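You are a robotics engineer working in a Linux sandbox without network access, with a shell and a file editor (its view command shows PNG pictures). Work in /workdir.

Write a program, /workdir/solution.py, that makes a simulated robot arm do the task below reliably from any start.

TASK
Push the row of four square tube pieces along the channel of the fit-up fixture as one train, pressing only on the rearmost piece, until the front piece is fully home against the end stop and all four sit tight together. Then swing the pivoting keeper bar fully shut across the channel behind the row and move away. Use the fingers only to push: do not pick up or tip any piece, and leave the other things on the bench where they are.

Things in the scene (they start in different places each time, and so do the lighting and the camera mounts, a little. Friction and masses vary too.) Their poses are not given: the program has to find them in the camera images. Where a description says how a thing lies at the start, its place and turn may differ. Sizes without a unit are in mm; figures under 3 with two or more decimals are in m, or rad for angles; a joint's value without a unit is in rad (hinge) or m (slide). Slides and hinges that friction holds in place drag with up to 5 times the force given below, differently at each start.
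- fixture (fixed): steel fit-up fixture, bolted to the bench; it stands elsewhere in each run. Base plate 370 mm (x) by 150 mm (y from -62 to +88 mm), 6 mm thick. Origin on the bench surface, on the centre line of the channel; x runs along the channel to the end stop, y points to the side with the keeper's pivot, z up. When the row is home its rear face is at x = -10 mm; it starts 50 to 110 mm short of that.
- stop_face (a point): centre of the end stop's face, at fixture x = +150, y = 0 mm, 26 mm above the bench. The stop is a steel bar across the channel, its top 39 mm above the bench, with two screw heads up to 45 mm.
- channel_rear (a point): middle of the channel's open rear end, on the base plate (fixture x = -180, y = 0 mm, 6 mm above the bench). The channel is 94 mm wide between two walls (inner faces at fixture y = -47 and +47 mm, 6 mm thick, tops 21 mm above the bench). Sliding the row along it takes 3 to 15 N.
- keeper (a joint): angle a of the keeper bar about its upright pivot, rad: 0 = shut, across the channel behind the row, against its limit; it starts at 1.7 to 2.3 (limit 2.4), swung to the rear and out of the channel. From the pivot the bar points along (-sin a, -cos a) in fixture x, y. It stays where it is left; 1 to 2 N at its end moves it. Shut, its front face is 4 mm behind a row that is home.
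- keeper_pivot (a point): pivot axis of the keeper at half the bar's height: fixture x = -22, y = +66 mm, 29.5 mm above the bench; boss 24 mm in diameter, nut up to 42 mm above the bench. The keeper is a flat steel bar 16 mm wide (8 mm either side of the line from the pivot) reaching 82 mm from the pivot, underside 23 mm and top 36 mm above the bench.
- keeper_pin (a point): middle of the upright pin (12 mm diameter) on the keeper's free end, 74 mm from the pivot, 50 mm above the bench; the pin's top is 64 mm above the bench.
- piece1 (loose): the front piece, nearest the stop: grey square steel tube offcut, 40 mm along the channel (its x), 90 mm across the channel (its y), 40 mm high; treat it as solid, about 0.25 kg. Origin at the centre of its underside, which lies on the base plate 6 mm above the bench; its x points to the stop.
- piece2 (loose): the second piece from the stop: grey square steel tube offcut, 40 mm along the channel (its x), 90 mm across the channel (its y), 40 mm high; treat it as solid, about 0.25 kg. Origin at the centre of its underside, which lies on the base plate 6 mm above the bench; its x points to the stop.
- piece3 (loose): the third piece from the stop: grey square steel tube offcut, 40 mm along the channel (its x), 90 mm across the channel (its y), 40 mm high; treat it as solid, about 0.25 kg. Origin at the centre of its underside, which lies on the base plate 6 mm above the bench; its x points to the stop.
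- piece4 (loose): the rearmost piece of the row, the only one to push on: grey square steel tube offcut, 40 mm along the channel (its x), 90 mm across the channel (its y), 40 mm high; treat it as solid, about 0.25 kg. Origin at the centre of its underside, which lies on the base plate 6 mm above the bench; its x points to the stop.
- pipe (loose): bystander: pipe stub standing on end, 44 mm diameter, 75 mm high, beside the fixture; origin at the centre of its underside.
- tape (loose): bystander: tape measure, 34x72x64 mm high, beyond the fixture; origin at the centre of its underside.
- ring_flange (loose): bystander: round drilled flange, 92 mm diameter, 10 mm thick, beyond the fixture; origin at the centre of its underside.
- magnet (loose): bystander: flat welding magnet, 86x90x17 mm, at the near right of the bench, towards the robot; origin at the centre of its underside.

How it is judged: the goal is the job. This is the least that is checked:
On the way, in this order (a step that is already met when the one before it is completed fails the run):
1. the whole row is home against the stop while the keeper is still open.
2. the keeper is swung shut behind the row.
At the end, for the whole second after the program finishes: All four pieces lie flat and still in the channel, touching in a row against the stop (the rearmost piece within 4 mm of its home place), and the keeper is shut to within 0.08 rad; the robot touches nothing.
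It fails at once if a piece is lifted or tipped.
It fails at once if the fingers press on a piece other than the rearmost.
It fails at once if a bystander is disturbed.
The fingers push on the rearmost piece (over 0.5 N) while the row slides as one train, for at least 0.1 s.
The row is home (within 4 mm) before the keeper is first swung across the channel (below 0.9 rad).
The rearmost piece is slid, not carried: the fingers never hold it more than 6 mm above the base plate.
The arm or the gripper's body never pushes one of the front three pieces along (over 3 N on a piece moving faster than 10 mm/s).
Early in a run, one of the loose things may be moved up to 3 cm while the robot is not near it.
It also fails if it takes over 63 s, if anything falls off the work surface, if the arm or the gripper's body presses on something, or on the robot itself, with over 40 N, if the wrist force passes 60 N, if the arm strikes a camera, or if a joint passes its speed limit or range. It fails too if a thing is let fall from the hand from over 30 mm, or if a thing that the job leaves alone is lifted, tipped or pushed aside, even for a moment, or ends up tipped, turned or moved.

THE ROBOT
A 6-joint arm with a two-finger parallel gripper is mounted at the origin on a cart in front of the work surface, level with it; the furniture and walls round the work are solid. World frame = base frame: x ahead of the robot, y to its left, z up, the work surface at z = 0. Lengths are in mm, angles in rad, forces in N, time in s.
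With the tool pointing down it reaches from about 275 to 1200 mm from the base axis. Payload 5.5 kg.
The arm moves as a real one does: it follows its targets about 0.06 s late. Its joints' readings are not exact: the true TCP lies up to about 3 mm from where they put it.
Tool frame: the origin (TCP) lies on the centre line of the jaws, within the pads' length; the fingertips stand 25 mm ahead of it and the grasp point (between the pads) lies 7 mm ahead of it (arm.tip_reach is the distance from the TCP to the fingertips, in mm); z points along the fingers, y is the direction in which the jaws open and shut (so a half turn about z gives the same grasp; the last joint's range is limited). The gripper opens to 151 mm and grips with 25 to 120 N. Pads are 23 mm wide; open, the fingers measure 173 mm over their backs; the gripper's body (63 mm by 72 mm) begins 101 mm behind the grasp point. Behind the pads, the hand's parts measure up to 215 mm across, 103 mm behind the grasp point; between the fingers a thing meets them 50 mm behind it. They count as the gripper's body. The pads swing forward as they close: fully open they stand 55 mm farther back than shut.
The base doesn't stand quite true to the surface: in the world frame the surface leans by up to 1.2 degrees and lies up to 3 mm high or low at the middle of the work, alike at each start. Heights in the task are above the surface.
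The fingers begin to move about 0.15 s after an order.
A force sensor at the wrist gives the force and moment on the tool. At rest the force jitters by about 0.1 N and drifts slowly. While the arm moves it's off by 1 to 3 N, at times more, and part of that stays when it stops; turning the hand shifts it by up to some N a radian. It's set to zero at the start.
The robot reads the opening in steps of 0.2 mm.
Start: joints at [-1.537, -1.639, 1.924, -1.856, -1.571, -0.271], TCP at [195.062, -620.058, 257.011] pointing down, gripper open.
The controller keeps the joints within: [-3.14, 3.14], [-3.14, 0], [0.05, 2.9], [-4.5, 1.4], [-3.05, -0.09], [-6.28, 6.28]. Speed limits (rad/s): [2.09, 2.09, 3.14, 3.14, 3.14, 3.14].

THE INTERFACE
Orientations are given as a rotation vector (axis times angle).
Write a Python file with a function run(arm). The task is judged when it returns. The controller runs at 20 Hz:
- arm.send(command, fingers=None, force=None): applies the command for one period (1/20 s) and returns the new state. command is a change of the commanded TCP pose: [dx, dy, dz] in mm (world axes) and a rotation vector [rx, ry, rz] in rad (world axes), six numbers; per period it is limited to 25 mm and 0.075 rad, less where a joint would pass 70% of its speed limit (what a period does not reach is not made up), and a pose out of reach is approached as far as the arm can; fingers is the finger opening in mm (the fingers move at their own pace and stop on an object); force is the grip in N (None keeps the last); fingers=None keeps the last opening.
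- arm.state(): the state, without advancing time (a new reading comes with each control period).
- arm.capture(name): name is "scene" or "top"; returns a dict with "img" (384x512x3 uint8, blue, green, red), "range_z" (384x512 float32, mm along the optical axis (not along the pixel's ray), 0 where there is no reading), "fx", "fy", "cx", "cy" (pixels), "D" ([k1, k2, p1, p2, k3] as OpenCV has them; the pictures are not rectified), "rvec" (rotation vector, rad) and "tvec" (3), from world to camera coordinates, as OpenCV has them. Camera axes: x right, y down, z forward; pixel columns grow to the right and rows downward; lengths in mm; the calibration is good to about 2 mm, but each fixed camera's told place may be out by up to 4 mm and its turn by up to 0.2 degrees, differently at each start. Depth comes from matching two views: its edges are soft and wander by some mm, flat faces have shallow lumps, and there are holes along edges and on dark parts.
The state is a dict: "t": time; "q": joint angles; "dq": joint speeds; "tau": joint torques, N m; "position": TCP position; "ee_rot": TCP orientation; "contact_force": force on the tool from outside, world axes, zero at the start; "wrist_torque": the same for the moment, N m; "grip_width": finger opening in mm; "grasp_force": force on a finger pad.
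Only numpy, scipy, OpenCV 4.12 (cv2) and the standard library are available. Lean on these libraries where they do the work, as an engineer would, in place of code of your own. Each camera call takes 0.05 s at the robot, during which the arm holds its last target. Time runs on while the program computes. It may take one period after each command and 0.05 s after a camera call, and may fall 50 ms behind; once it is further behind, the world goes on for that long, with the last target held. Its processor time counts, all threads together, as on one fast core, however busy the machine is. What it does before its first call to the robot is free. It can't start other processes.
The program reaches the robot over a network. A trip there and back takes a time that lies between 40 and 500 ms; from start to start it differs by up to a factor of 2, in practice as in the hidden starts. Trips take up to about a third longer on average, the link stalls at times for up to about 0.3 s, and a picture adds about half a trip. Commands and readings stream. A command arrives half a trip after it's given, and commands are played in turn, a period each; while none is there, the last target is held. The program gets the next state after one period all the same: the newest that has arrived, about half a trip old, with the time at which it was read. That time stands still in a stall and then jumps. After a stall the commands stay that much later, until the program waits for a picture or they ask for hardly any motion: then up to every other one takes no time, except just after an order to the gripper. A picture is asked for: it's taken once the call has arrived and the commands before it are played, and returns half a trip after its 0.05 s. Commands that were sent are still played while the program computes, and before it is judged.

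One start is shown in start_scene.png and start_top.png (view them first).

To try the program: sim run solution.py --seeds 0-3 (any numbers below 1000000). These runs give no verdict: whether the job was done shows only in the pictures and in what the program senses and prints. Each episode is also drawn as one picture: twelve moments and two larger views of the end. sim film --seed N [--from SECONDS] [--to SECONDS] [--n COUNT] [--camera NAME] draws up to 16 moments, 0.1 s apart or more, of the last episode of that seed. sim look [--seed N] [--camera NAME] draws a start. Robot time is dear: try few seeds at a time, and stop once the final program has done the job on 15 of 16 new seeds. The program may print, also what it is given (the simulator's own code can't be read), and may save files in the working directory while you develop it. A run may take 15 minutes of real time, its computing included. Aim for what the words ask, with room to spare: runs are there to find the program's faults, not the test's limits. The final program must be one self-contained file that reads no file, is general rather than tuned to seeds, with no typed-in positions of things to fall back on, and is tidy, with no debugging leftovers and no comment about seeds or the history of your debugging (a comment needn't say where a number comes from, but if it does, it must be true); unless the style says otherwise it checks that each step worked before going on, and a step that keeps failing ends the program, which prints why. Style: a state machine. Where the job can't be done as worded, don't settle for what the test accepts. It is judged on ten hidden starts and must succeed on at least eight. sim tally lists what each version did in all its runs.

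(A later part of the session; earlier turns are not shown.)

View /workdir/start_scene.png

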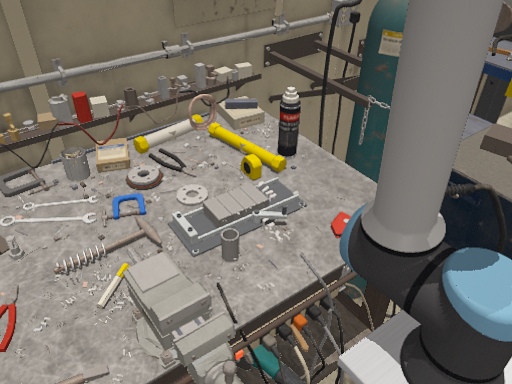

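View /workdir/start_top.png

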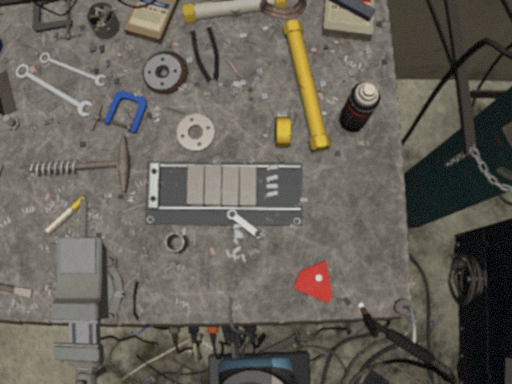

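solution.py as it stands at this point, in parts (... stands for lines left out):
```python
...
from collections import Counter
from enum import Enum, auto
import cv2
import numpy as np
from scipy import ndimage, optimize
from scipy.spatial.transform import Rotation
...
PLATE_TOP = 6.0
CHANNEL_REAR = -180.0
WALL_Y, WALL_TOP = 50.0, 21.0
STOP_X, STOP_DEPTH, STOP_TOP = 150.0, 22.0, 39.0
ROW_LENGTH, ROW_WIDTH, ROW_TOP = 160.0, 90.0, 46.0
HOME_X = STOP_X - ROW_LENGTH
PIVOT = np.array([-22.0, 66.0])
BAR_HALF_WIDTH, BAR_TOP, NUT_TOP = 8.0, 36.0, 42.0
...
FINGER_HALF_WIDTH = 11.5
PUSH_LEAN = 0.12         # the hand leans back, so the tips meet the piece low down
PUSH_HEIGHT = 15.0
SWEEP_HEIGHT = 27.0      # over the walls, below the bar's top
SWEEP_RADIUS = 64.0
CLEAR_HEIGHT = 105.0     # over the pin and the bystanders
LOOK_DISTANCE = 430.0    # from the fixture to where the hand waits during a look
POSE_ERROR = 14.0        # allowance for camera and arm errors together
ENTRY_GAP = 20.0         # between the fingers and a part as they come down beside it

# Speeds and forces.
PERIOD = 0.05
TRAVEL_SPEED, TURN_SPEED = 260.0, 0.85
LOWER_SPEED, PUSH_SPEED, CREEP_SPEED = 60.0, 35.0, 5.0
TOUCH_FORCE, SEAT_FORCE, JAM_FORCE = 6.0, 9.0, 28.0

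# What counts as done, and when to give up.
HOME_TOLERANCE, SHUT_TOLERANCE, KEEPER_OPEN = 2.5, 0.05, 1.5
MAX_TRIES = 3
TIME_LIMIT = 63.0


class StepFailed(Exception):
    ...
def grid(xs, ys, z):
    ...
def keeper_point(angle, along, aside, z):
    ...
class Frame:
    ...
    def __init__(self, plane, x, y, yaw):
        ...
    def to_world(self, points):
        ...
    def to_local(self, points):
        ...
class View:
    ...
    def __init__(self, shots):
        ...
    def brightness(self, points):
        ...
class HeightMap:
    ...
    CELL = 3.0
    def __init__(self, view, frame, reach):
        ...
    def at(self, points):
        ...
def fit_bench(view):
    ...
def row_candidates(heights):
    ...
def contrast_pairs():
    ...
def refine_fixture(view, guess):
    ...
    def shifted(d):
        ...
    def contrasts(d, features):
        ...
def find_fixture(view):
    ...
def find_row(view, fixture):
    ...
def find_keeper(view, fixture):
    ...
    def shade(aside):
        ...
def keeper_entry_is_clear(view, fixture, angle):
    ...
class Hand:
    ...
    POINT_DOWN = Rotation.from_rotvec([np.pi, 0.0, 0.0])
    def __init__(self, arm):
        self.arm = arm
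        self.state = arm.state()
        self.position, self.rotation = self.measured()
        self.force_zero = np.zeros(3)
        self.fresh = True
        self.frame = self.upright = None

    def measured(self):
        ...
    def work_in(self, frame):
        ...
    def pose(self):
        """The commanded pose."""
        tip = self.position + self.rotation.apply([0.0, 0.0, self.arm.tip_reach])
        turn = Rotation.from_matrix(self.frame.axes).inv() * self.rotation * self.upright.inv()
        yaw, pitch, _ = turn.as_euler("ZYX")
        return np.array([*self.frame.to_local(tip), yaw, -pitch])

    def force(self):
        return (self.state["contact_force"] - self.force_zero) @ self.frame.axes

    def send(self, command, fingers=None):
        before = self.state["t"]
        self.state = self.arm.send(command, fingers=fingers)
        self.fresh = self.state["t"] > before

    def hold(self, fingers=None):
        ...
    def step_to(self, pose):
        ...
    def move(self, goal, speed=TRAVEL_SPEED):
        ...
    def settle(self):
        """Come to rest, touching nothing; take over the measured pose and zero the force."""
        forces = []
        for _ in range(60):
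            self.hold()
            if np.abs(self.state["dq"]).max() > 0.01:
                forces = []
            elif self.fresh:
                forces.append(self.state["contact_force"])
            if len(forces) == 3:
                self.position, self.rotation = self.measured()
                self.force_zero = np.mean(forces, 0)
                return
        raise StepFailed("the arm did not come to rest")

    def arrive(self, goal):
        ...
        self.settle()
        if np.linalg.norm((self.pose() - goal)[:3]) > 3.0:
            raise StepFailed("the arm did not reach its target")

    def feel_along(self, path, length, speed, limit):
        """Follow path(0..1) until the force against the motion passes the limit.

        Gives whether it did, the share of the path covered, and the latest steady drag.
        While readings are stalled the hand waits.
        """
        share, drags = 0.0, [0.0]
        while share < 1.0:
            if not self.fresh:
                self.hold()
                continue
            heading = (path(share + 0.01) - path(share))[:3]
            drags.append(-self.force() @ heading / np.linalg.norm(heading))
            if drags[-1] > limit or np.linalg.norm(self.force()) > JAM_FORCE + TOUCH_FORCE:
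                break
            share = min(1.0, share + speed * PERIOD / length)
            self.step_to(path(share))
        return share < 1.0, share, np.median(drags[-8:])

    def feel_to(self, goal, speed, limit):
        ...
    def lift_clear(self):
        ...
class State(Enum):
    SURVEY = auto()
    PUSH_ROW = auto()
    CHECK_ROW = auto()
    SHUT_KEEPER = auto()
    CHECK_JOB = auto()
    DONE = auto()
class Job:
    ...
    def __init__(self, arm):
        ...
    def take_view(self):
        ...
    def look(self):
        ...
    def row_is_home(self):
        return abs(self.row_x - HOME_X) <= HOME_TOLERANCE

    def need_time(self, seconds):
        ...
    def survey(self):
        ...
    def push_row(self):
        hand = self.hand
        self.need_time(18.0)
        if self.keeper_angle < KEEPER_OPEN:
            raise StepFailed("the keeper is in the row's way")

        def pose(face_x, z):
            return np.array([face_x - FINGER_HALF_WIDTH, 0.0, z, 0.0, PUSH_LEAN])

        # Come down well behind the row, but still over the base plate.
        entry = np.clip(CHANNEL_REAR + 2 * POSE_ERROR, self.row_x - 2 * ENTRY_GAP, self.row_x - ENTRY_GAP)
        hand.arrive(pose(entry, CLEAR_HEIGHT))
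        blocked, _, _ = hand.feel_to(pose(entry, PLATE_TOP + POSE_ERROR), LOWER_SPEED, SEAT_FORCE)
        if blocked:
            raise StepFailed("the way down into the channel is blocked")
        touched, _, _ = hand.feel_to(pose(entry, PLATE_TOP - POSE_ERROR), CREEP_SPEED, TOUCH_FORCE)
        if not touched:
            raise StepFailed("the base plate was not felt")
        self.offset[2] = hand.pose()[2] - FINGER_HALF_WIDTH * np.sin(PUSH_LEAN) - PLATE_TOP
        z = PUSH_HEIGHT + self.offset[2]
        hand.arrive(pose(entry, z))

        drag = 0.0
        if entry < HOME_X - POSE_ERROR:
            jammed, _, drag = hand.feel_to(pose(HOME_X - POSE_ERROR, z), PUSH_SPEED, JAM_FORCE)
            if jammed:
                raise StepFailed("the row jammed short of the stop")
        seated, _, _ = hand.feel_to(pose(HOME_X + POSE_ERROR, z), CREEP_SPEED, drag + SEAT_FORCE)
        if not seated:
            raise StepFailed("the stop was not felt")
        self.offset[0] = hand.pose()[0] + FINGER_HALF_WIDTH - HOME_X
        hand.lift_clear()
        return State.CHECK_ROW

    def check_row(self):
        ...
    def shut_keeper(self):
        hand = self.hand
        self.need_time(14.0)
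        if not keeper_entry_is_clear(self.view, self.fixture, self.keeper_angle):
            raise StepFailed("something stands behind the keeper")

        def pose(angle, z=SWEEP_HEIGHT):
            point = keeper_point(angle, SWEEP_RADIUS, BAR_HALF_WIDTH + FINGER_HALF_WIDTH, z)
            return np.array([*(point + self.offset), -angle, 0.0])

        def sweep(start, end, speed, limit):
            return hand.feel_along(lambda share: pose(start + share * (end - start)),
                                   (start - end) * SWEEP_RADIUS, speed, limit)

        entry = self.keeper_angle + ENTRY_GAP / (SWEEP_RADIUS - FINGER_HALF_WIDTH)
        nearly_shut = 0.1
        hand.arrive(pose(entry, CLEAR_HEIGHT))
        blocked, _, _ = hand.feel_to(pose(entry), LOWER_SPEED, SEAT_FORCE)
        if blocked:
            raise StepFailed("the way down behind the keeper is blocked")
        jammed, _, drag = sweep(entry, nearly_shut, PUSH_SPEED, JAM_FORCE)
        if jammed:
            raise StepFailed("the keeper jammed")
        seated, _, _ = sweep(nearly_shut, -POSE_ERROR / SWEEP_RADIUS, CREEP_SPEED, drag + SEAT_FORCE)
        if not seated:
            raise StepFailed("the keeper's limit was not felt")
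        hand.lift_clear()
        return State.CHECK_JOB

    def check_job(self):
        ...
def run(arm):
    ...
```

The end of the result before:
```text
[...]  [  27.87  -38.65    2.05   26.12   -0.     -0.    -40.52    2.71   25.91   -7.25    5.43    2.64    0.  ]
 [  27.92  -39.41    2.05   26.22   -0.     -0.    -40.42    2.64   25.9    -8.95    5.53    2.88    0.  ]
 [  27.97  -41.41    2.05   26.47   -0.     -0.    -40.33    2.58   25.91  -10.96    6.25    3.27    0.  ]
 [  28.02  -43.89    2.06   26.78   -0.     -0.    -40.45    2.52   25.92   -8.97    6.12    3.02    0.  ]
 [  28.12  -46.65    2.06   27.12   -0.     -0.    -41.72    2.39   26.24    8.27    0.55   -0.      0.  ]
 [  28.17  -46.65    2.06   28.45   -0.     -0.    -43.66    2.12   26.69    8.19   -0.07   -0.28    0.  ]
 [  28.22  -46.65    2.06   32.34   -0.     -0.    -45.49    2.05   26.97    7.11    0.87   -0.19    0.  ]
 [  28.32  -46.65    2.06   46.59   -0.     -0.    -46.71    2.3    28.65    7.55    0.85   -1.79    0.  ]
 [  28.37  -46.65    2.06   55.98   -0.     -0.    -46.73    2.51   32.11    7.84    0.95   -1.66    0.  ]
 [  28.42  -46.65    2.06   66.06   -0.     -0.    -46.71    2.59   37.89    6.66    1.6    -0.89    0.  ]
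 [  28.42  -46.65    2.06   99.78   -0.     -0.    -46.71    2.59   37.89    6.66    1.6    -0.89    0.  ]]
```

```bash
cd /workdir; python3 - <<'E'
s=open('solution.py').read()
def rep(a,b):
    global s
    assert s.count(a)==1,a
    s=s.replace(a,b)
rep("        self.fresh = True\n","        self.backlog = 0  # periods still to wait before a stalled link has caught up\n")
rep('''        self.fresh = self.state["t"] > before
''','''        self.backlog = max(self.backlog - 1, 0) if self.state["t"] > before else self.backlog + 1
''')
rep("elif self.fresh:","elif not self.backlog:")
rep("if not self.fresh:","if self.backlog:")
rep("While readings are stalled the hand waits.","The hand waits out stalls of the link, so that it does not run ahead of its readings.")
rep('''    def force(self):''','''    def measured_tip(self):
        position, rotation = self.measured()
        return self.frame.to_local(position + rotation.apply([0.0, 0.0, self.arm.tip_reach]))

    def force(self):''')
rep("self.offset[2] = hand.pose()[2]","self.offset[2] = hand.measured_tip()[2]")
rep("self.offset[0] = hand.pose()[0]","self.offset[0] = hand.measured_tip()[0]")
rep('''        drag = 0.0
        if entry < HOME_X - POSE_ERROR:
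            jammed, _, drag = hand.feel_to(pose(HOME_X - POSE_ERROR, z), PUSH_SPEED, JAM_FORCE)
            if jammed:
                raise StepFailed("the row jammed short of the stop")
        seated, _, _ = hand.feel_to(pose(HOME_X + POSE_ERROR, z), CREEP_SPEED, drag + SEAT_FORCE)
''','''        jammed, _, drag = hand.feel_to(pose(HOME_X - POSE_ERROR, z), PUSH_SPEED, JAM_FORCE)
        if jammed:
            raise StepFailed("the row jammed short of the stop")
        seated, _, _ = hand.feel_to(pose(HOME_X + POSE_ERROR + ARM_GIVE, z), CREEP_SPEED,
                                 max(drag + SEAT_FORCE, HOME_FORCE))
''')
rep("= 6.0, 9.0, 28.0\n","= 6.0, 9.0, 28.0\nHOME_FORCE = 19.0        # more than it takes to slide the row\n")
rep("ENTRY_GAP = 20.0 ","ARM_GIVE = 4.0           # allowance for the arm yielding as it presses\nENTRY_GAP = 20.0 ")
rep("nearly_shut = 0.1\n","nearly_shut = 0.12\n")
rep("return share < 1.0, share, np","return share < 1.0, np")
rep("whether it did, the share of the path covered, and","whether it did, and")
s=s.replace(", _, _ = hand",", _ = hand").replace(", _, _ = sweep",", _ = sweep").replace(", _, drag =",", drag =")
open('solution.py','w').write(s)
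E
cat solution.py dbg_tail.py > dbg.py; sim run dbg.py --seeds 1-4
```

```text
seed 1: ran (34.27 s, 0.14 s of it while the program computed)
  peaks (forces smoothed over 0.04 s; joint_speed as a share of its limit): {'wrist_N': 24.41, 'joint_speed': 0.53}
  printed:
    2.3 s: row 89.5 mm from home, keeper at 2.15 rad
    18.4 s: row -1.0 mm from home, keeper at 2.15 rad
    32.4 s: row -0.8 mm from home, keeper at 0.01 rad
    Done: the row is home and the keeper is shut.
    0017.062 offset [-3.417418   0.        -1.8879629] 25.0
seed 2: ran (35.09 s, 0.12 s of it while the program computed)
  peaks (forces smoothed over 0.04 s; joint_speed as a share of its limit): {'wrist_N': 24.72, 'joint_speed': 0.55}
  printed:
    2.5 s: row 78.2 mm from home, keeper at 2.07 rad
    19.2 s: row -0.5 mm from home, keeper at 2.07 rad
    33.2 s: row -0.5 mm from home, keeper at -0.02 rad
    Done: the row is home and the keeper is shut.
    0030.814 offset [ 1.59754147  0.         -1.17624654] 25.0
seed 3: ran (35.75 s, 0.15 s of it while the program computed)
  peaks (forces smoothed over 0.04 s; joint_speed as a share of its limit): {'wrist_N': 28.59, 'joint_speed': 0.56}
  printed:
    2.2 s: row 103.5 mm from home, keeper at 1.70 rad
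    21.2 s: row -1.0 mm from home, keeper at 1.70 rad
    33.9 s: row -1.2 mm from home, keeper at -0.01 rad
    Done: the row is home and the keeper is shut.
    0022.182 offset [ 5.72964268  0.         -5.42821107] 25.0
seed 4: ran (34.2 s, 0.17 s of it while the program computed)
  peaks (forces smoothed over 0.04 s; joint_speed as a share of its limit): {'wrist_N': 21.64, 'joint_speed': 0.55}
  printed:
    2.4 s: row 72.2 mm from home, keeper at 2.13 rad
    18.7 s: row -1.0 mm from home, keeper at 2.13 rad
    32.5 s: row -0.8 mm from home, keeper at -0.03 rad
    Done: the row is home and the keeper is shut.
    0022.395 offset [3.82117923 0.         0.71246274] 25.0
seed 1 drawn, picture: /workdir/pics/film_9_1.png
seed 2 drawn, picture: /workdir/pics/film_9_2.png
seed 3 drawn, picture: /workdir/pics/film_9_3.png
seed 4 drawn, picture: /workdir/pics/film_9_4.png
4 run
```

```bash
cd /workdir; cat > v3.py <<'E'
from solution import *
import pickle,glob
rows=[]
for f in sorted(glob.glob('data/run*')):
    L,S=pickle.load(open(f,'rb')); V=[View(s) for s in S]; F=find_fixture(V[0])
    g=F.to_world(grid(np.arange(-280,240,1.),np.arange(220,-200,-1.),39.))
    I=[(np.exp(v.brightness(g))-60).T for v in V]
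    rows.append(np.hstack([I[1],I[-1],np.clip(128+2*(I[-1]-I[0]),0,255)]).astype(np.uint8))
cv2.imwrite('pics/a.png',np.vstack(rows))
E
python3 v3.py; sim film --seed 3 --from 11 --to 32 --n 12
```

View /workdir/pics/a.png

```text
picture: /workdir/pics/part_0_3.png
```

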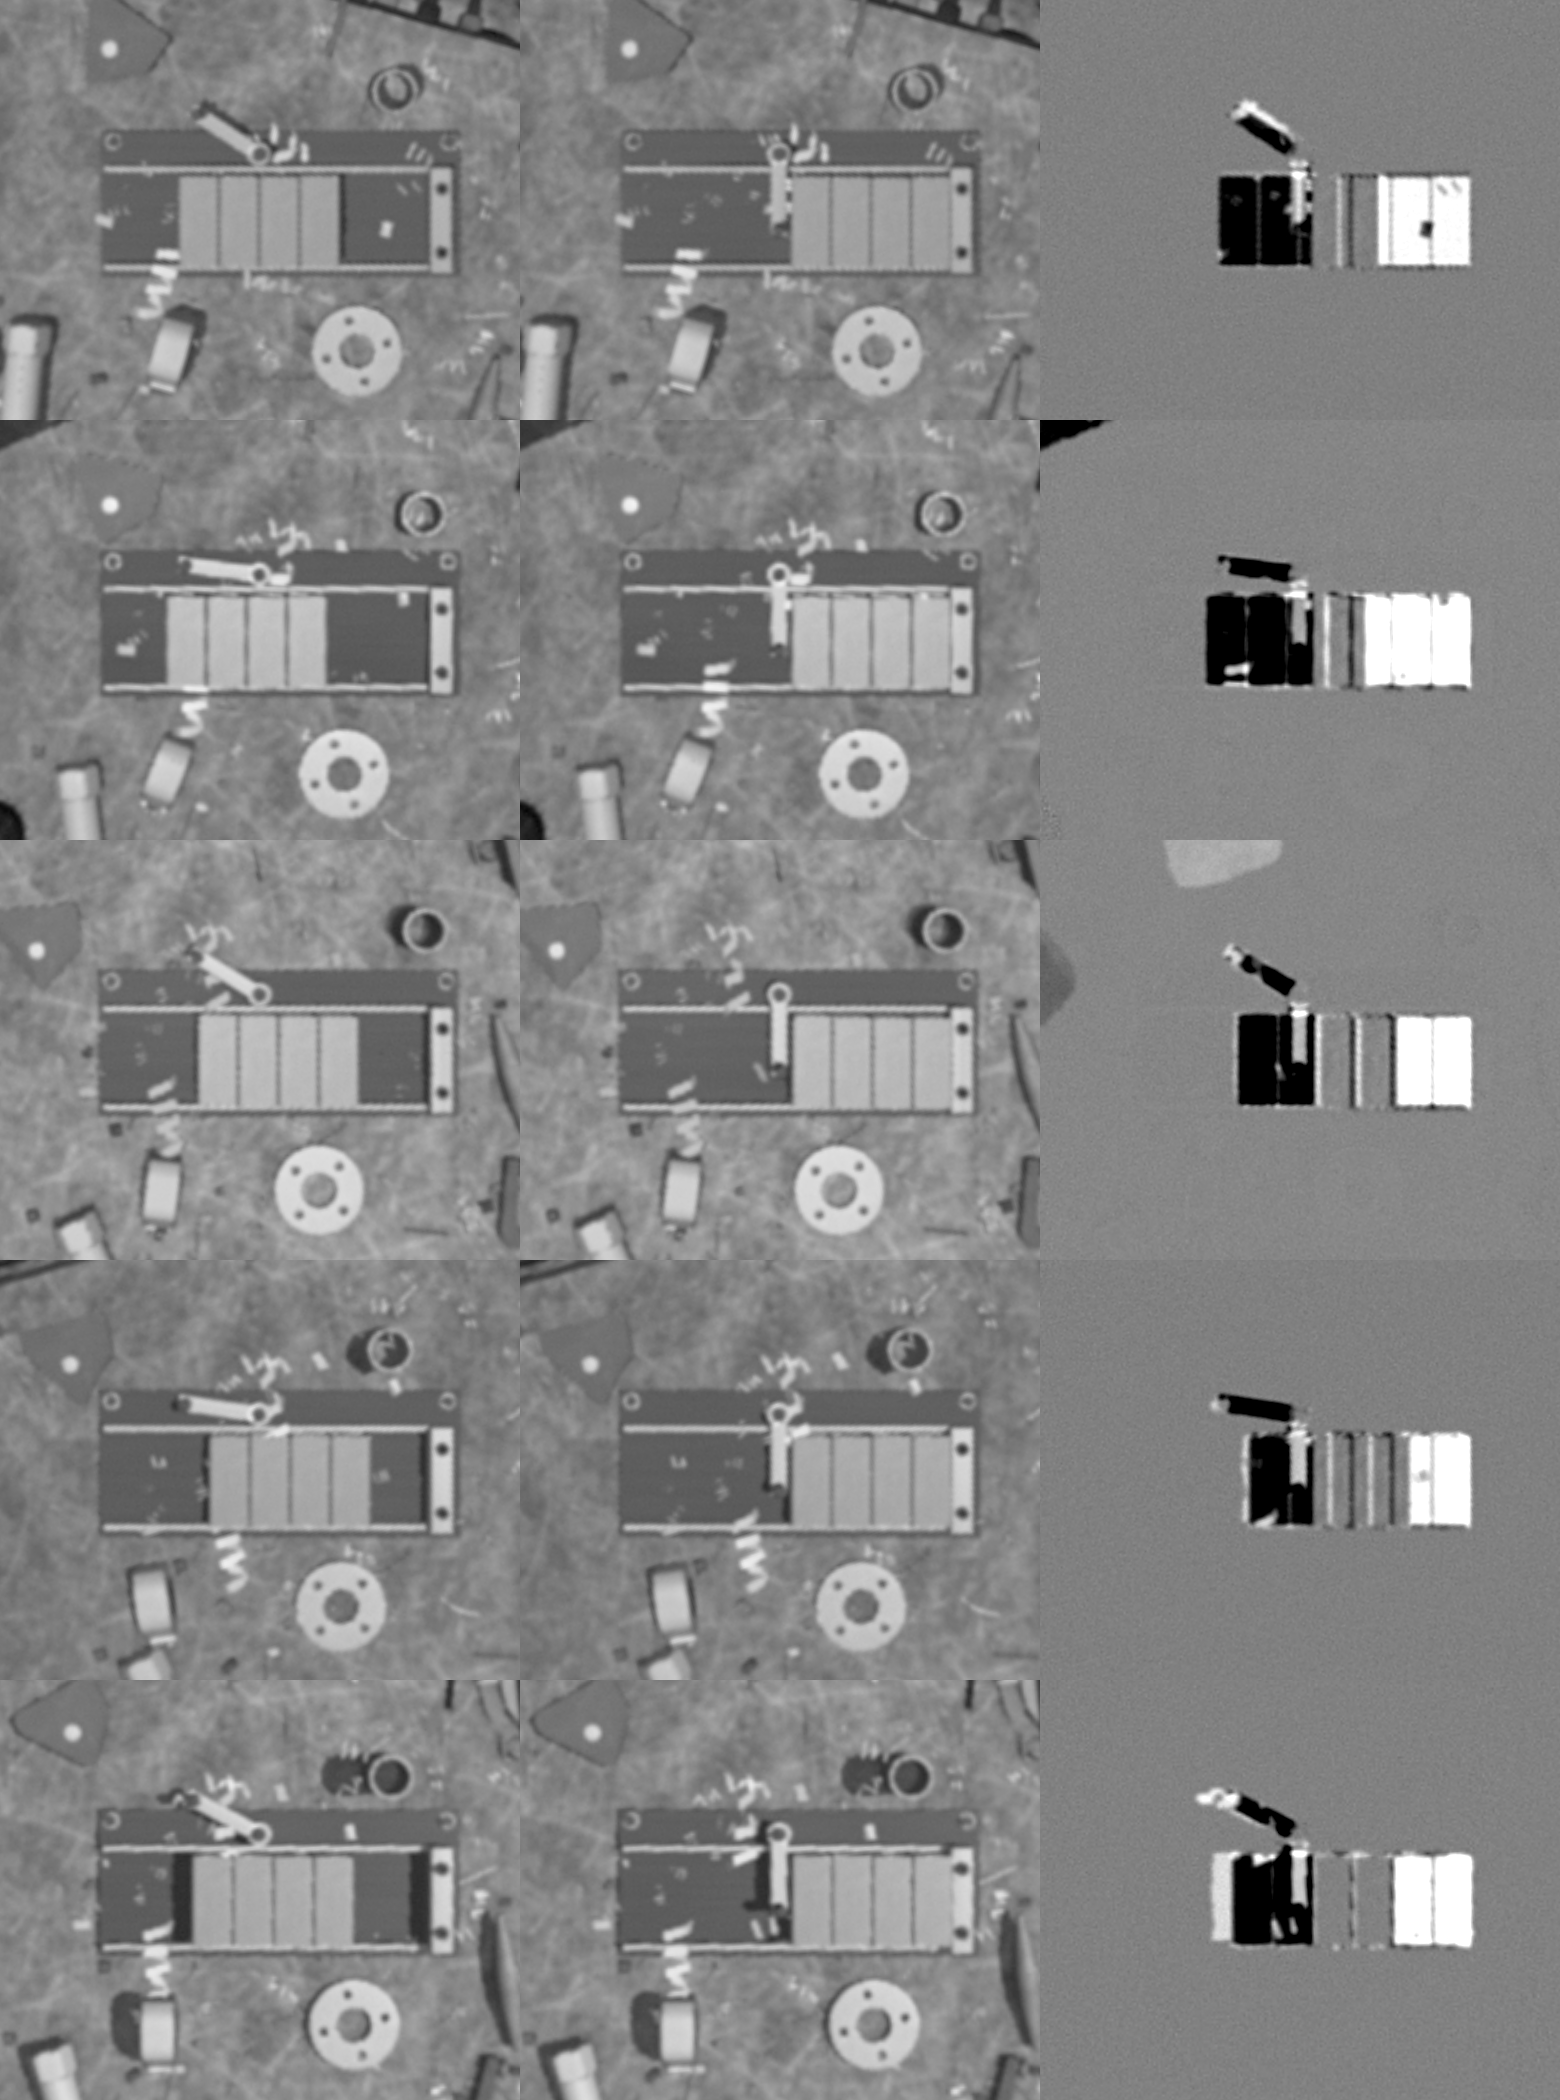

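```bash
cd /workdir; python3 - <<'E'
s=open('solution.py').read()
a="        return abs(self.row_x - HOME_X) <= HOME_TOLERANCE\n"
assert a in s
s=s.replace(a,"        # The row cannot pass the stop, so a reading a little beyond home is the camera's error.\n        return -2 * HOME_TOLERANCE <= HOME_X - self.row_x <= HOME_TOLERANCE\n")
open('solution.py','w').write(s)
E
cat > v4.py <<'E'
from solution import *
import pickle,glob
m=cv2.minAreaRect; sz=[]
def mm(o):
    r=m(o)
    if 60<min(r[1])<140 and 100<max(r[1])<230: sz.append(np.sort(r[1]).round().tolist())
    return r
cv2.minAreaRect=mm
for f in sorted(glob.glob('data/run*')):
    L,S=pickle.load(open(f,'rb')); R=[]; sz.clear()
    for s in S[0]+S[1]:
        for g in (.5,1.4):
            v=View([dict(s,img=np.clip(s['img']*g,0,255).astype(np.uint8))]); F=find_fixture(v); R.append([*F.pose,find_row(v,F),find_keeper(v,F)])
    print(np.ptp(R,axis=0).round(3),np.min(sz,0),np.max(sz,0))
E
python3 v4.py
```

```bash
cd /workdir; sim run solution.py --seeds 100-103
```

```text
[0.076 0.187 0.001 1.    0.   ] [ 91. 158.] [ 95. 165.]
[7.40e-02 3.41e-01 1.00e-03 1.25e+00 1.00e-02] [ 61. 123.] [ 97. 165.]
[0.132 0.295 0.001 0.5   0.   ] [ 64. 119.] [ 95. 168.]
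[0.256 0.486 0.001 0.5   0.01 ] [ 73. 116.] [ 92. 164.]
[0.113 0.406 0.002 1.    0.01 ] [ 60. 116.] [ 95. 170.]
```

```text
seed 100: ran (34.72 s, 0.11 s of it while the program computed)
  peaks (forces smoothed over 0.04 s; joint_speed as a share of its limit): {'wrist_N': 25.15, 'joint_speed': 0.55}
  printed:
    2.3 s: row 51.8 mm from home, keeper at 2.31 rad
    18.6 s: row -0.5 mm from home, keeper at 2.31 rad
    33.0 s: row -1.0 mm from home, keeper at -0.02 rad
    Done: the row is home and the keeper is shut.
seed 101: ran (34.31 s, 0.16 s of it while the program computed)
  peaks (forces smoothed over 0.04 s; joint_speed as a share of its limit): {'wrist_N': 23.3, 'joint_speed': 0.54}
  printed:
    2.1 s: row 92.5 mm from home, keeper at 1.99 rad
    19.1 s: row -0.8 mm from home, keeper at 1.99 rad
    32.6 s: row -0.8 mm from home, keeper at -0.00 rad
    Done: the row is home and the keeper is shut.
seed 102: ran (34.63 s, 0.15 s of it while the program computed)
  peaks (forces smoothed over 0.04 s; joint_speed as a share of its limit): {'wrist_N': 23.56, 'joint_speed': 0.54}
  printed:
    2.5 s: row 69.0 mm from home, keeper at 2.24 rad
    18.6 s: row -0.5 mm from home, keeper at 2.24 rad
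    32.8 s: row 0.0 mm from home, keeper at -0.01 rad
    Done: the row is home and the keeper is shut.
seed 103: ran (30.67 s, 0.24 s of it while the program computed)
  peaks (forces smoothed over 0.04 s; joint_speed as a share of its limit): {'wrist_N': 22.42, 'joint_speed': 0.54}
  printed:
    2.5 s: row 58.2 mm from home, keeper at 1.82 rad
    15.9 s: row 0.2 mm from home, keeper at 1.82 rad
    29.0 s: row 0.0 mm from home, keeper at -0.01 rad
    Done: the row is home and the keeper is shut.
seed 100 drawn, picture: /workdir/pics/film_13_100.png
seed 101 drawn, picture: /workdir/pics/film_13_101.png
seed 102 drawn, picture: /workdir/pics/film_13_102.png
seed 103 drawn, picture: /workdir/pics/film_13_103.png
4 run
```

```bash
cd /workdir; sim run solution.py --seeds 104-109 | tee r1.txt; if [ $(grep -c Done: r1.txt) = 6 ] && ! grep -q failed r1.txt; then sim run solution.py --seeds 110-115; fi
```

```text
seed 104: ran (33.4 s, 0.16 s of it while the program computed)
  peaks (forces smoothed over 0.04 s; joint_speed as a share of its limit): {'wrist_N': 22.75, 'joint_speed': 0.57}
  printed:
    2.4 s: row 87.5 mm from home, keeper at 2.04 rad
    18.0 s: row -1.0 mm from home, keeper at 2.04 rad
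    31.6 s: row -0.8 mm from home, keeper at -0.00 rad
    Done: the row is home and the keeper is shut.
seed 105: ran (33.08 s, 0.14 s of it while the program computed)
  peaks (forces smoothed over 0.04 s; joint_speed as a share of its limit): {'wrist_N': 25.44, 'joint_speed': 0.54}
  printed:
    2.3 s: row 85.8 mm from home, keeper at 2.14 rad
    16.9 s: row -0.2 mm from home, keeper at 2.14 rad
    31.2 s: row -0.2 mm from home, keeper at -0.00 rad
    Done: the row is home and the keeper is shut.
seed 106: ran (32.79 s, 0.17 s of it while the program computed)
  peaks (forces smoothed over 0.04 s; joint_speed as a share of its limit): {'wrist_N': 23.92, 'joint_speed': 0.55}
  printed:
    2.6 s: row 68.5 mm from home, keeper at 1.72 rad
    17.9 s: row 0.0 mm from home, keeper at 1.72 rad
    31.0 s: row 0.2 mm from home, keeper at -0.00 rad
    Done: the row is home and the keeper is shut.
seed 107: ran (35.73 s, 0.17 s of it while the program computed)
  peaks (forces smoothed over 0.04 s; joint_speed as a share of its limit): {'wrist_N': 23.56, 'joint_speed': 0.55}
  printed:
    2.3 s: row 79.8 mm from home, keeper at 1.87 rad
    20.7 s: row -1.5 mm from home, keeper at 1.87 rad
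    33.9 s: row -1.5 mm from home, keeper at -0.02 rad
    Done: the row is home and the keeper is shut.
seed 108: ran (36.32 s, 0.08 s of it while the program computed)
  peaks (forces smoothed over 0.04 s; joint_speed as a share of its limit): {'wrist_N': 29.4, 'joint_speed': 0.56}
  printed:
    2.3 s: row 95.0 mm from home, keeper at 1.74 rad
    21.5 s: row -0.5 mm from home, keeper at 1.74 rad
    34.5 s: row -0.8 mm from home, keeper at -0.03 rad
    Done: the row is home and the keeper is shut.
seed 109: ran (34.72 s, 0.13 s of it while the program computed)
  peaks (forces smoothed over 0.04 s; joint_speed as a share of its limit): {'wrist_N': 24.72, 'joint_speed': 0.55}
  printed:
    2.5 s: row 74.2 mm from home, keeper at 2.03 rad
    19.1 s: row -0.2 mm from home, keeper at 2.03 rad
    32.9 s: row -0.2 mm from home, keeper at -0.00 rad
    Done: the row is home and the keeper is shut.
seed 104 drawn, picture: /workdir/pics/film_19_104.png
seed 105 drawn, picture: /workdir/pics/film_19_105.png
seed 106 drawn, picture: /workdir/pics/film_19_106.png
seed 107 drawn, picture: /workdir/pics/film_19_107.png
seed 108 drawn, picture: /workdir/pics/film_19_108.png
seed 109 drawn, picture: /workdir/pics/film_19_109.png
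6 run
seed 110: ran (36.59 s, 0.17 s of it while the program computed)
  peaks (forces smoothed over 0.04 s; joint_speed as a share of its limit): {'wrist_N': 24.73, 'joint_speed': 0.54}
  printed:
    2.4 s: row 104.0 mm from home, keeper at 2.19 rad
    20.1 s: row -0.5 mm from home, keeper at 2.19 rad
    34.8 s: row 0.5 mm from home, keeper at 0.02 rad
    Done: the row is home and the keeper is shut.
seed 111: ran (34.35 s, 0.18 s of it while the program computed)
  peaks (forces smoothed over 0.04 s; joint_speed as a share of its limit): {'wrist_N': 25.39, 'joint_speed': 0.54}
  printed:
    2.1 s: row 64.5 mm from home, keeper at 2.23 rad
    18.2 s: row 0.0 mm from home, keeper at 2.23 rad
    32.5 s: row 0.0 mm from home, keeper at -0.01 rad
    Done: the row is home and the keeper is shut.
seed 112: ran (34.69 s, 0.17 s of it while the program computed)
  peaks (forces smoothed over 0.04 s; joint_speed as a share of its limit): {'wrist_N': 23.35, 'joint_speed': 0.58}
  printed:
    2.3 s: row 104.8 mm from home, keeper at 1.76 rad
    20.0 s: row -0.5 mm from home, keeper at 1.76 rad
    33.0 s: row -0.5 mm from home, keeper at -0.02 rad
    Done: the row is home and the keeper is shut.
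seed 113: ran (35.68 s, 0.16 s of it while the program computed)
  peaks (forces smoothed over 0.04 s; joint_speed as a share of its limit): {'wrist_N': 23.54, 'joint_speed': 0.53}
  printed:
    2.1 s: row 80.8 mm from home, keeper at 2.21 rad
    19.5 s: row -1.8 mm from home, keeper at 2.21 rad
    33.9 s: row -2.0 mm from home, keeper at -0.02 rad
    Done: the row is home and the keeper is shut.
seed 114: ran (33.94 s, 0.12 s of it while the program computed)
  peaks (forces smoothed over 0.04 s; joint_speed as a share of its limit): {'wrist_N': 23.34, 'joint_speed': 0.52}
  printed:
    1.8 s: row 71.8 mm from home, keeper at 2.00 rad
    18.8 s: row -1.2 mm from home, keeper at 2.00 rad
    32.2 s: row -1.2 mm from home, keeper at -0.02 rad
    Done: the row is home and the keeper is shut.
seed 115: ran (34.73 s, 0.14 s of it while the program computed)
  peaks (forces smoothed over 0.04 s; joint_speed as a share of its limit): {'wrist_N': 22.7, 'joint_speed': 0.55}
  printed:
    2.4 s: row 109.2 mm from home, keeper at 1.83 rad
    20.0 s: row -1.0 mm from home, keeper at 1.83 rad
    33.0 s: row -0.8 mm from home, keeper at -0.02 rad
    Done: the row is home and the keeper is shut.
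seed 110 drawn, picture: /workdir/pics/film_25_110.png
seed 111 drawn, picture: /workdir/pics/film_25_111.png
seed 112 drawn, picture: /workdir/pics/film_25_112.png
seed 113 drawn, picture: /workdir/pics/film_25_113.png
seed 114 drawn, picture: /workdir/pics/film_25_114.png
seed 115 drawn, picture: /workdir/pics/film_25_115.png
6 run
```

```bash
cd /workdir; python3 -c "
import cv2,glob,numpy as np
T=[cv2.resize(cv2.imread(glob.glob('pics/film_*_%d.png'%s)[0])[810:1040,160:460],None,fx=1.6,fy=1.6,interpolation=cv2.INTER_CUBIC) for s in range(100,116)]
cv2.imwrite('pics/a.png',np.vstack([np.hstack(T[i:i+4]) for i in range(0,16,4)]))"; sim tally; sed -n '/^class Job/,$p' solution.py; grep -n -i -E 'seed|pickle|open\(' solution.py
```

View /workdir/pics/a.png

```text
version 1, cap.py: 4 runs, on seeds 0-3; peak wrist force 0 N, highest fall 0 mm, largest shift of a thing to be left alone 0 mm
version 2, dbg.py: 1 runs, on seeds 0; peak wrist force 19 N, highest fall 0 mm, largest shift of a thing to be left alone 0 mm
version 3, dbg.py: 4 runs, on seeds 1-4; peak wrist force 29 N, highest fall 0 mm, largest shift of a thing to be left alone 0 mm
version 4, solution.py as it stands: 16 runs, on seeds 100-115; peak wrist force 29 N, highest fall 0 mm, largest shift of a thing to be left alone 0 mm
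class Job:
    """One method per state; each returns the next state or raises StepFailed."""

    def __init__(self, arm):
        self.arm = arm
        self.hand = Hand(arm)
        self.fixture = self.look_point = None
        self.view = self.row_x = self.keeper_angle = None
        self.offset = np.zeros(3)  # the fixture as felt, less the fixture as seen

    def take_view(self):
        return View([self.arm.capture("top") for _ in range(3)])

    def look(self):
        """Take the hand out of the camera's way and measure the row and the keeper."""
        self.hand.arrive([*self.look_point, np.clip(self.hand.pose()[3], -1.0, 1.0), 0.0])
        self.view = self.take_view()
        self.row_x = find_row(self.view, self.fixture)
        self.keeper_angle = find_keeper(self.view, self.fixture)
        print(f"{self.hand.state['t']:.1f} s: row {HOME_X - self.row_x:.1f} mm from home, "
              f"keeper at {self.keeper_angle:.2f} rad")

    def row_is_home(self):
        # The row cannot pass the stop, so a reading a little beyond home is the camera's error.
        return -2 * HOME_TOLERANCE <= HOME_X - self.row_x <= HOME_TOLERANCE

    def need_time(self, seconds):
        if self.hand.state["t"] + seconds > TIME_LIMIT:
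            raise StepFailed("too little time is left")

    def survey(self):
        if self.fixture is None:
            self.hand.hold(fingers=0.0)
            self.fixture = find_fixture(self.take_view())
            self.hand.work_in(self.fixture)
            start = self.hand.pose()
            self.look_point = [*(start[:2] * LOOK_DISTANCE / np.linalg.norm(start[:2])), start[2]]
        self.look()
        if self.hand.state["grip_width"] > 3.0:
            raise StepFailed("the fingers are not shut")
        return State.SHUT_KEEPER if self.row_is_home() else State.PUSH_ROW

    def push_row(self):
        hand = self.hand
        self.need_time(18.0)
        if self.keeper_angle < KEEPER_OPEN:
            raise StepFailed("the keeper is in the row's way")

        def pose(face_x, z):
            return np.array([face_x - FINGER_HALF_WIDTH, 0.0, z, 0.0, PUSH_LEAN])

        # Come down well behind the row, but still over the base plate.
        entry = np.clip(CHANNEL_REAR + 2 * POSE_ERROR, self.row_x - 2 * ENTRY_GAP, self.row_x - ENTRY_GAP)
        hand.arrive(pose(entry, CLEAR_HEIGHT))
        blocked, _ = hand.feel_to(pose(entry, PLATE_TOP + POSE_ERROR), LOWER_SPEED, SEAT_FORCE)
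        if blocked:
            raise StepFailed("the way down into the channel is blocked")
        touched, _ = hand.feel_to(pose(entry, PLATE_TOP - POSE_ERROR), CREEP_SPEED, TOUCH_FORCE)
        if not touched:
            raise StepFailed("the base plate was not felt")
        self.offset[2] = hand.measured_tip()[2] - FINGER_HALF_WIDTH * np.sin(PUSH_LEAN) - PLATE_TOP
        z = PUSH_HEIGHT + self.offset[2]
        hand.arrive(pose(entry, z))

        jammed, drag = hand.feel_to(pose(HOME_X - POSE_ERROR, z), PUSH_SPEED, JAM_FORCE)
        if jammed:
            raise StepFailed("the row jammed short of the stop")
        seated, _ = hand.feel_to(pose(HOME_X + POSE_ERROR + ARM_GIVE, z), CREEP_SPEED,
                                 max(drag + SEAT_FORCE, HOME_FORCE))
        if not seated:
            raise StepFailed("the stop was not felt")
        self.offset[0] = hand.measured_tip()[0] + FINGER_HALF_WIDTH - HOME_X
        hand.lift_clear()
        return State.CHECK_ROW

    def check_row(self):
        self.look()
        if not self.row_is_home():
            raise StepFailed("the row is not home")
        return State.SHUT_KEEPER

    def shut_keeper(self):
        hand = self.hand
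        self.need_time(14.0)
        if not keeper_entry_is_clear(self.view, self.fixture, self.keeper_angle):
            raise StepFailed("something stands behind the keeper")

        def pose(angle, z=SWEEP_HEIGHT):
            point = keeper_point(angle, SWEEP_RADIUS, BAR_HALF_WIDTH + FINGER_HALF_WIDTH, z)
            return np.array([*(point + self.offset), -angle, 0.0])

        def sweep(start, end, speed, limit):
            return hand.feel_along(lambda share: pose(start + share * (end - start)),
                                   (start - end) * SWEEP_RADIUS, speed, limit)

        entry = self.keeper_angle + ENTRY_GAP / (SWEEP_RADIUS - FINGER_HALF_WIDTH)
        nearly_shut = 0.12
        hand.arrive(pose(entry, CLEAR_HEIGHT))
        blocked, _ = hand.feel_to(pose(entry), LOWER_SPEED, SEAT_FORCE)
        if blocked:
            raise StepFailed("the way down behind the keeper is blocked")
        jammed, drag = sweep(entry, nearly_shut, PUSH_SPEED, JAM_FORCE)
        if jammed:
            raise StepFailed("the keeper jammed")
        seated, _ = sweep(nearly_shut, -POSE_ERROR / SWEEP_RADIUS, CREEP_SPEED, drag + SEAT_FORCE)
        if not seated:
            raise StepFailed("the keeper's limit was not felt")
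        hand.lift_clear()
        return State.CHECK_JOB

    def check_job(self):
        self.look()
        if not self.row_is_home():
            raise StepFailed("the row is no longer home")
        if self.keeper_angle > SHUT_TOLERANCE:
            raise StepFailed("the keeper is not shut")
        return State.DONE


def run(arm):
    job = Job(arm)
    steps = {State.SURVEY: job.survey, State.PUSH_ROW: job.push_row, State.CHECK_ROW: job.check_row,
             State.SHUT_KEEPER: job.shut_keeper, State.CHECK_JOB: job.check_job}
    state, failures = State.SURVEY, Counter()
    while state is not State.DONE:
        try:
            state = steps[state]()
        except StepFailed as reason:
            failures[state] += 1
            print(f"{state.name} failed: {reason}")
            if job.fixture is not None:
                job.hand.lift_clear()
            if failures[state] == MAX_TRIES:
                print(f"Giving up: {state.name} failed {MAX_TRIES} times.")
                return
            state = State.SURVEY
    print("Done: the row is home and the keeper is shut.")
```

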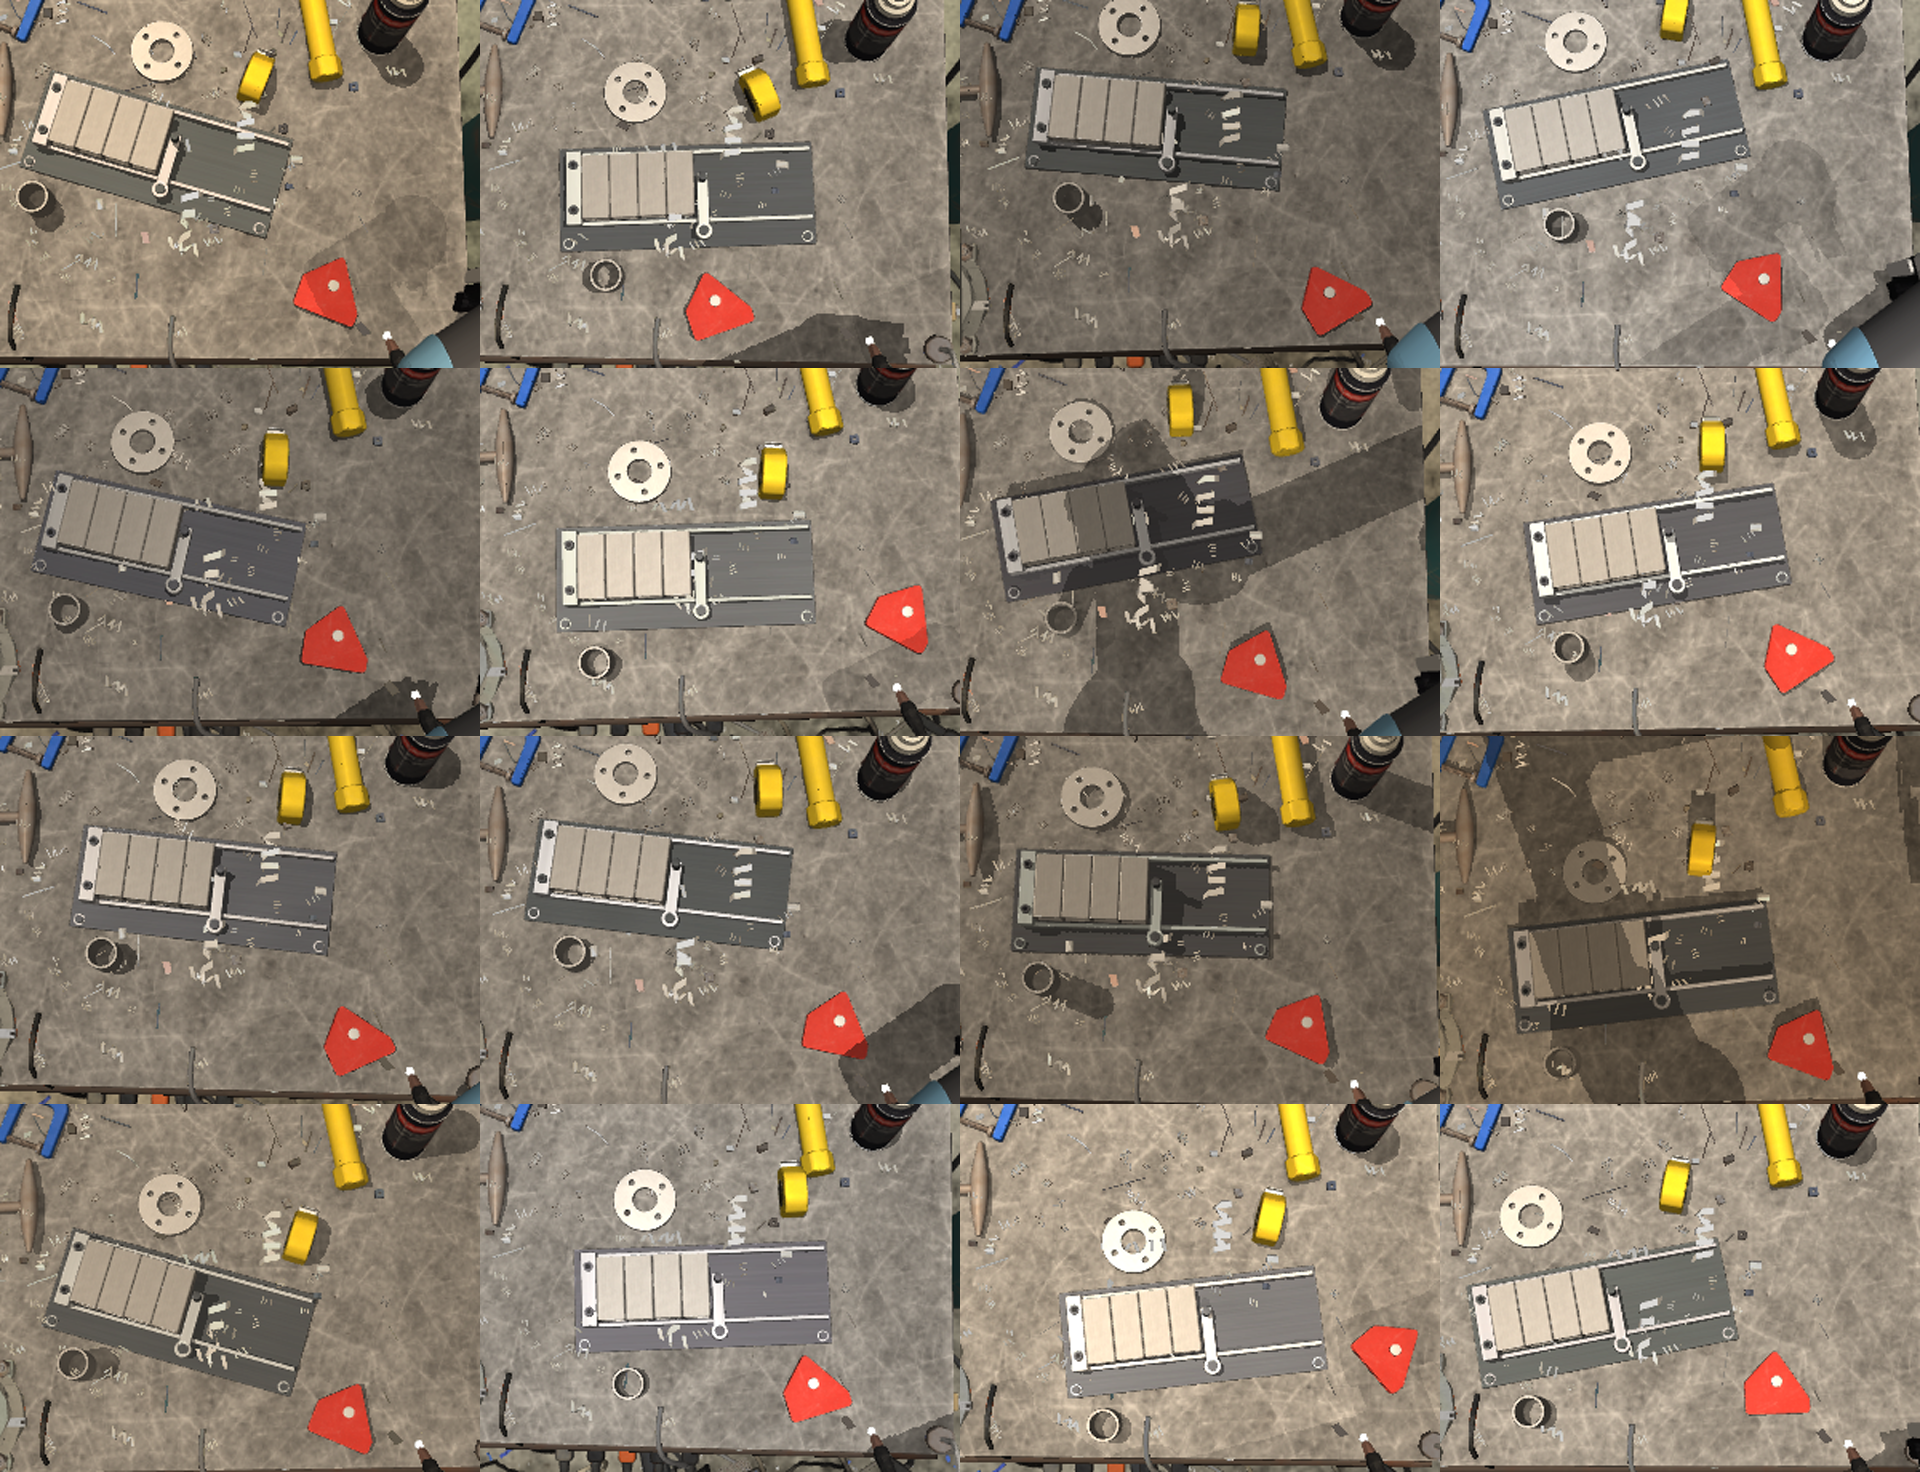

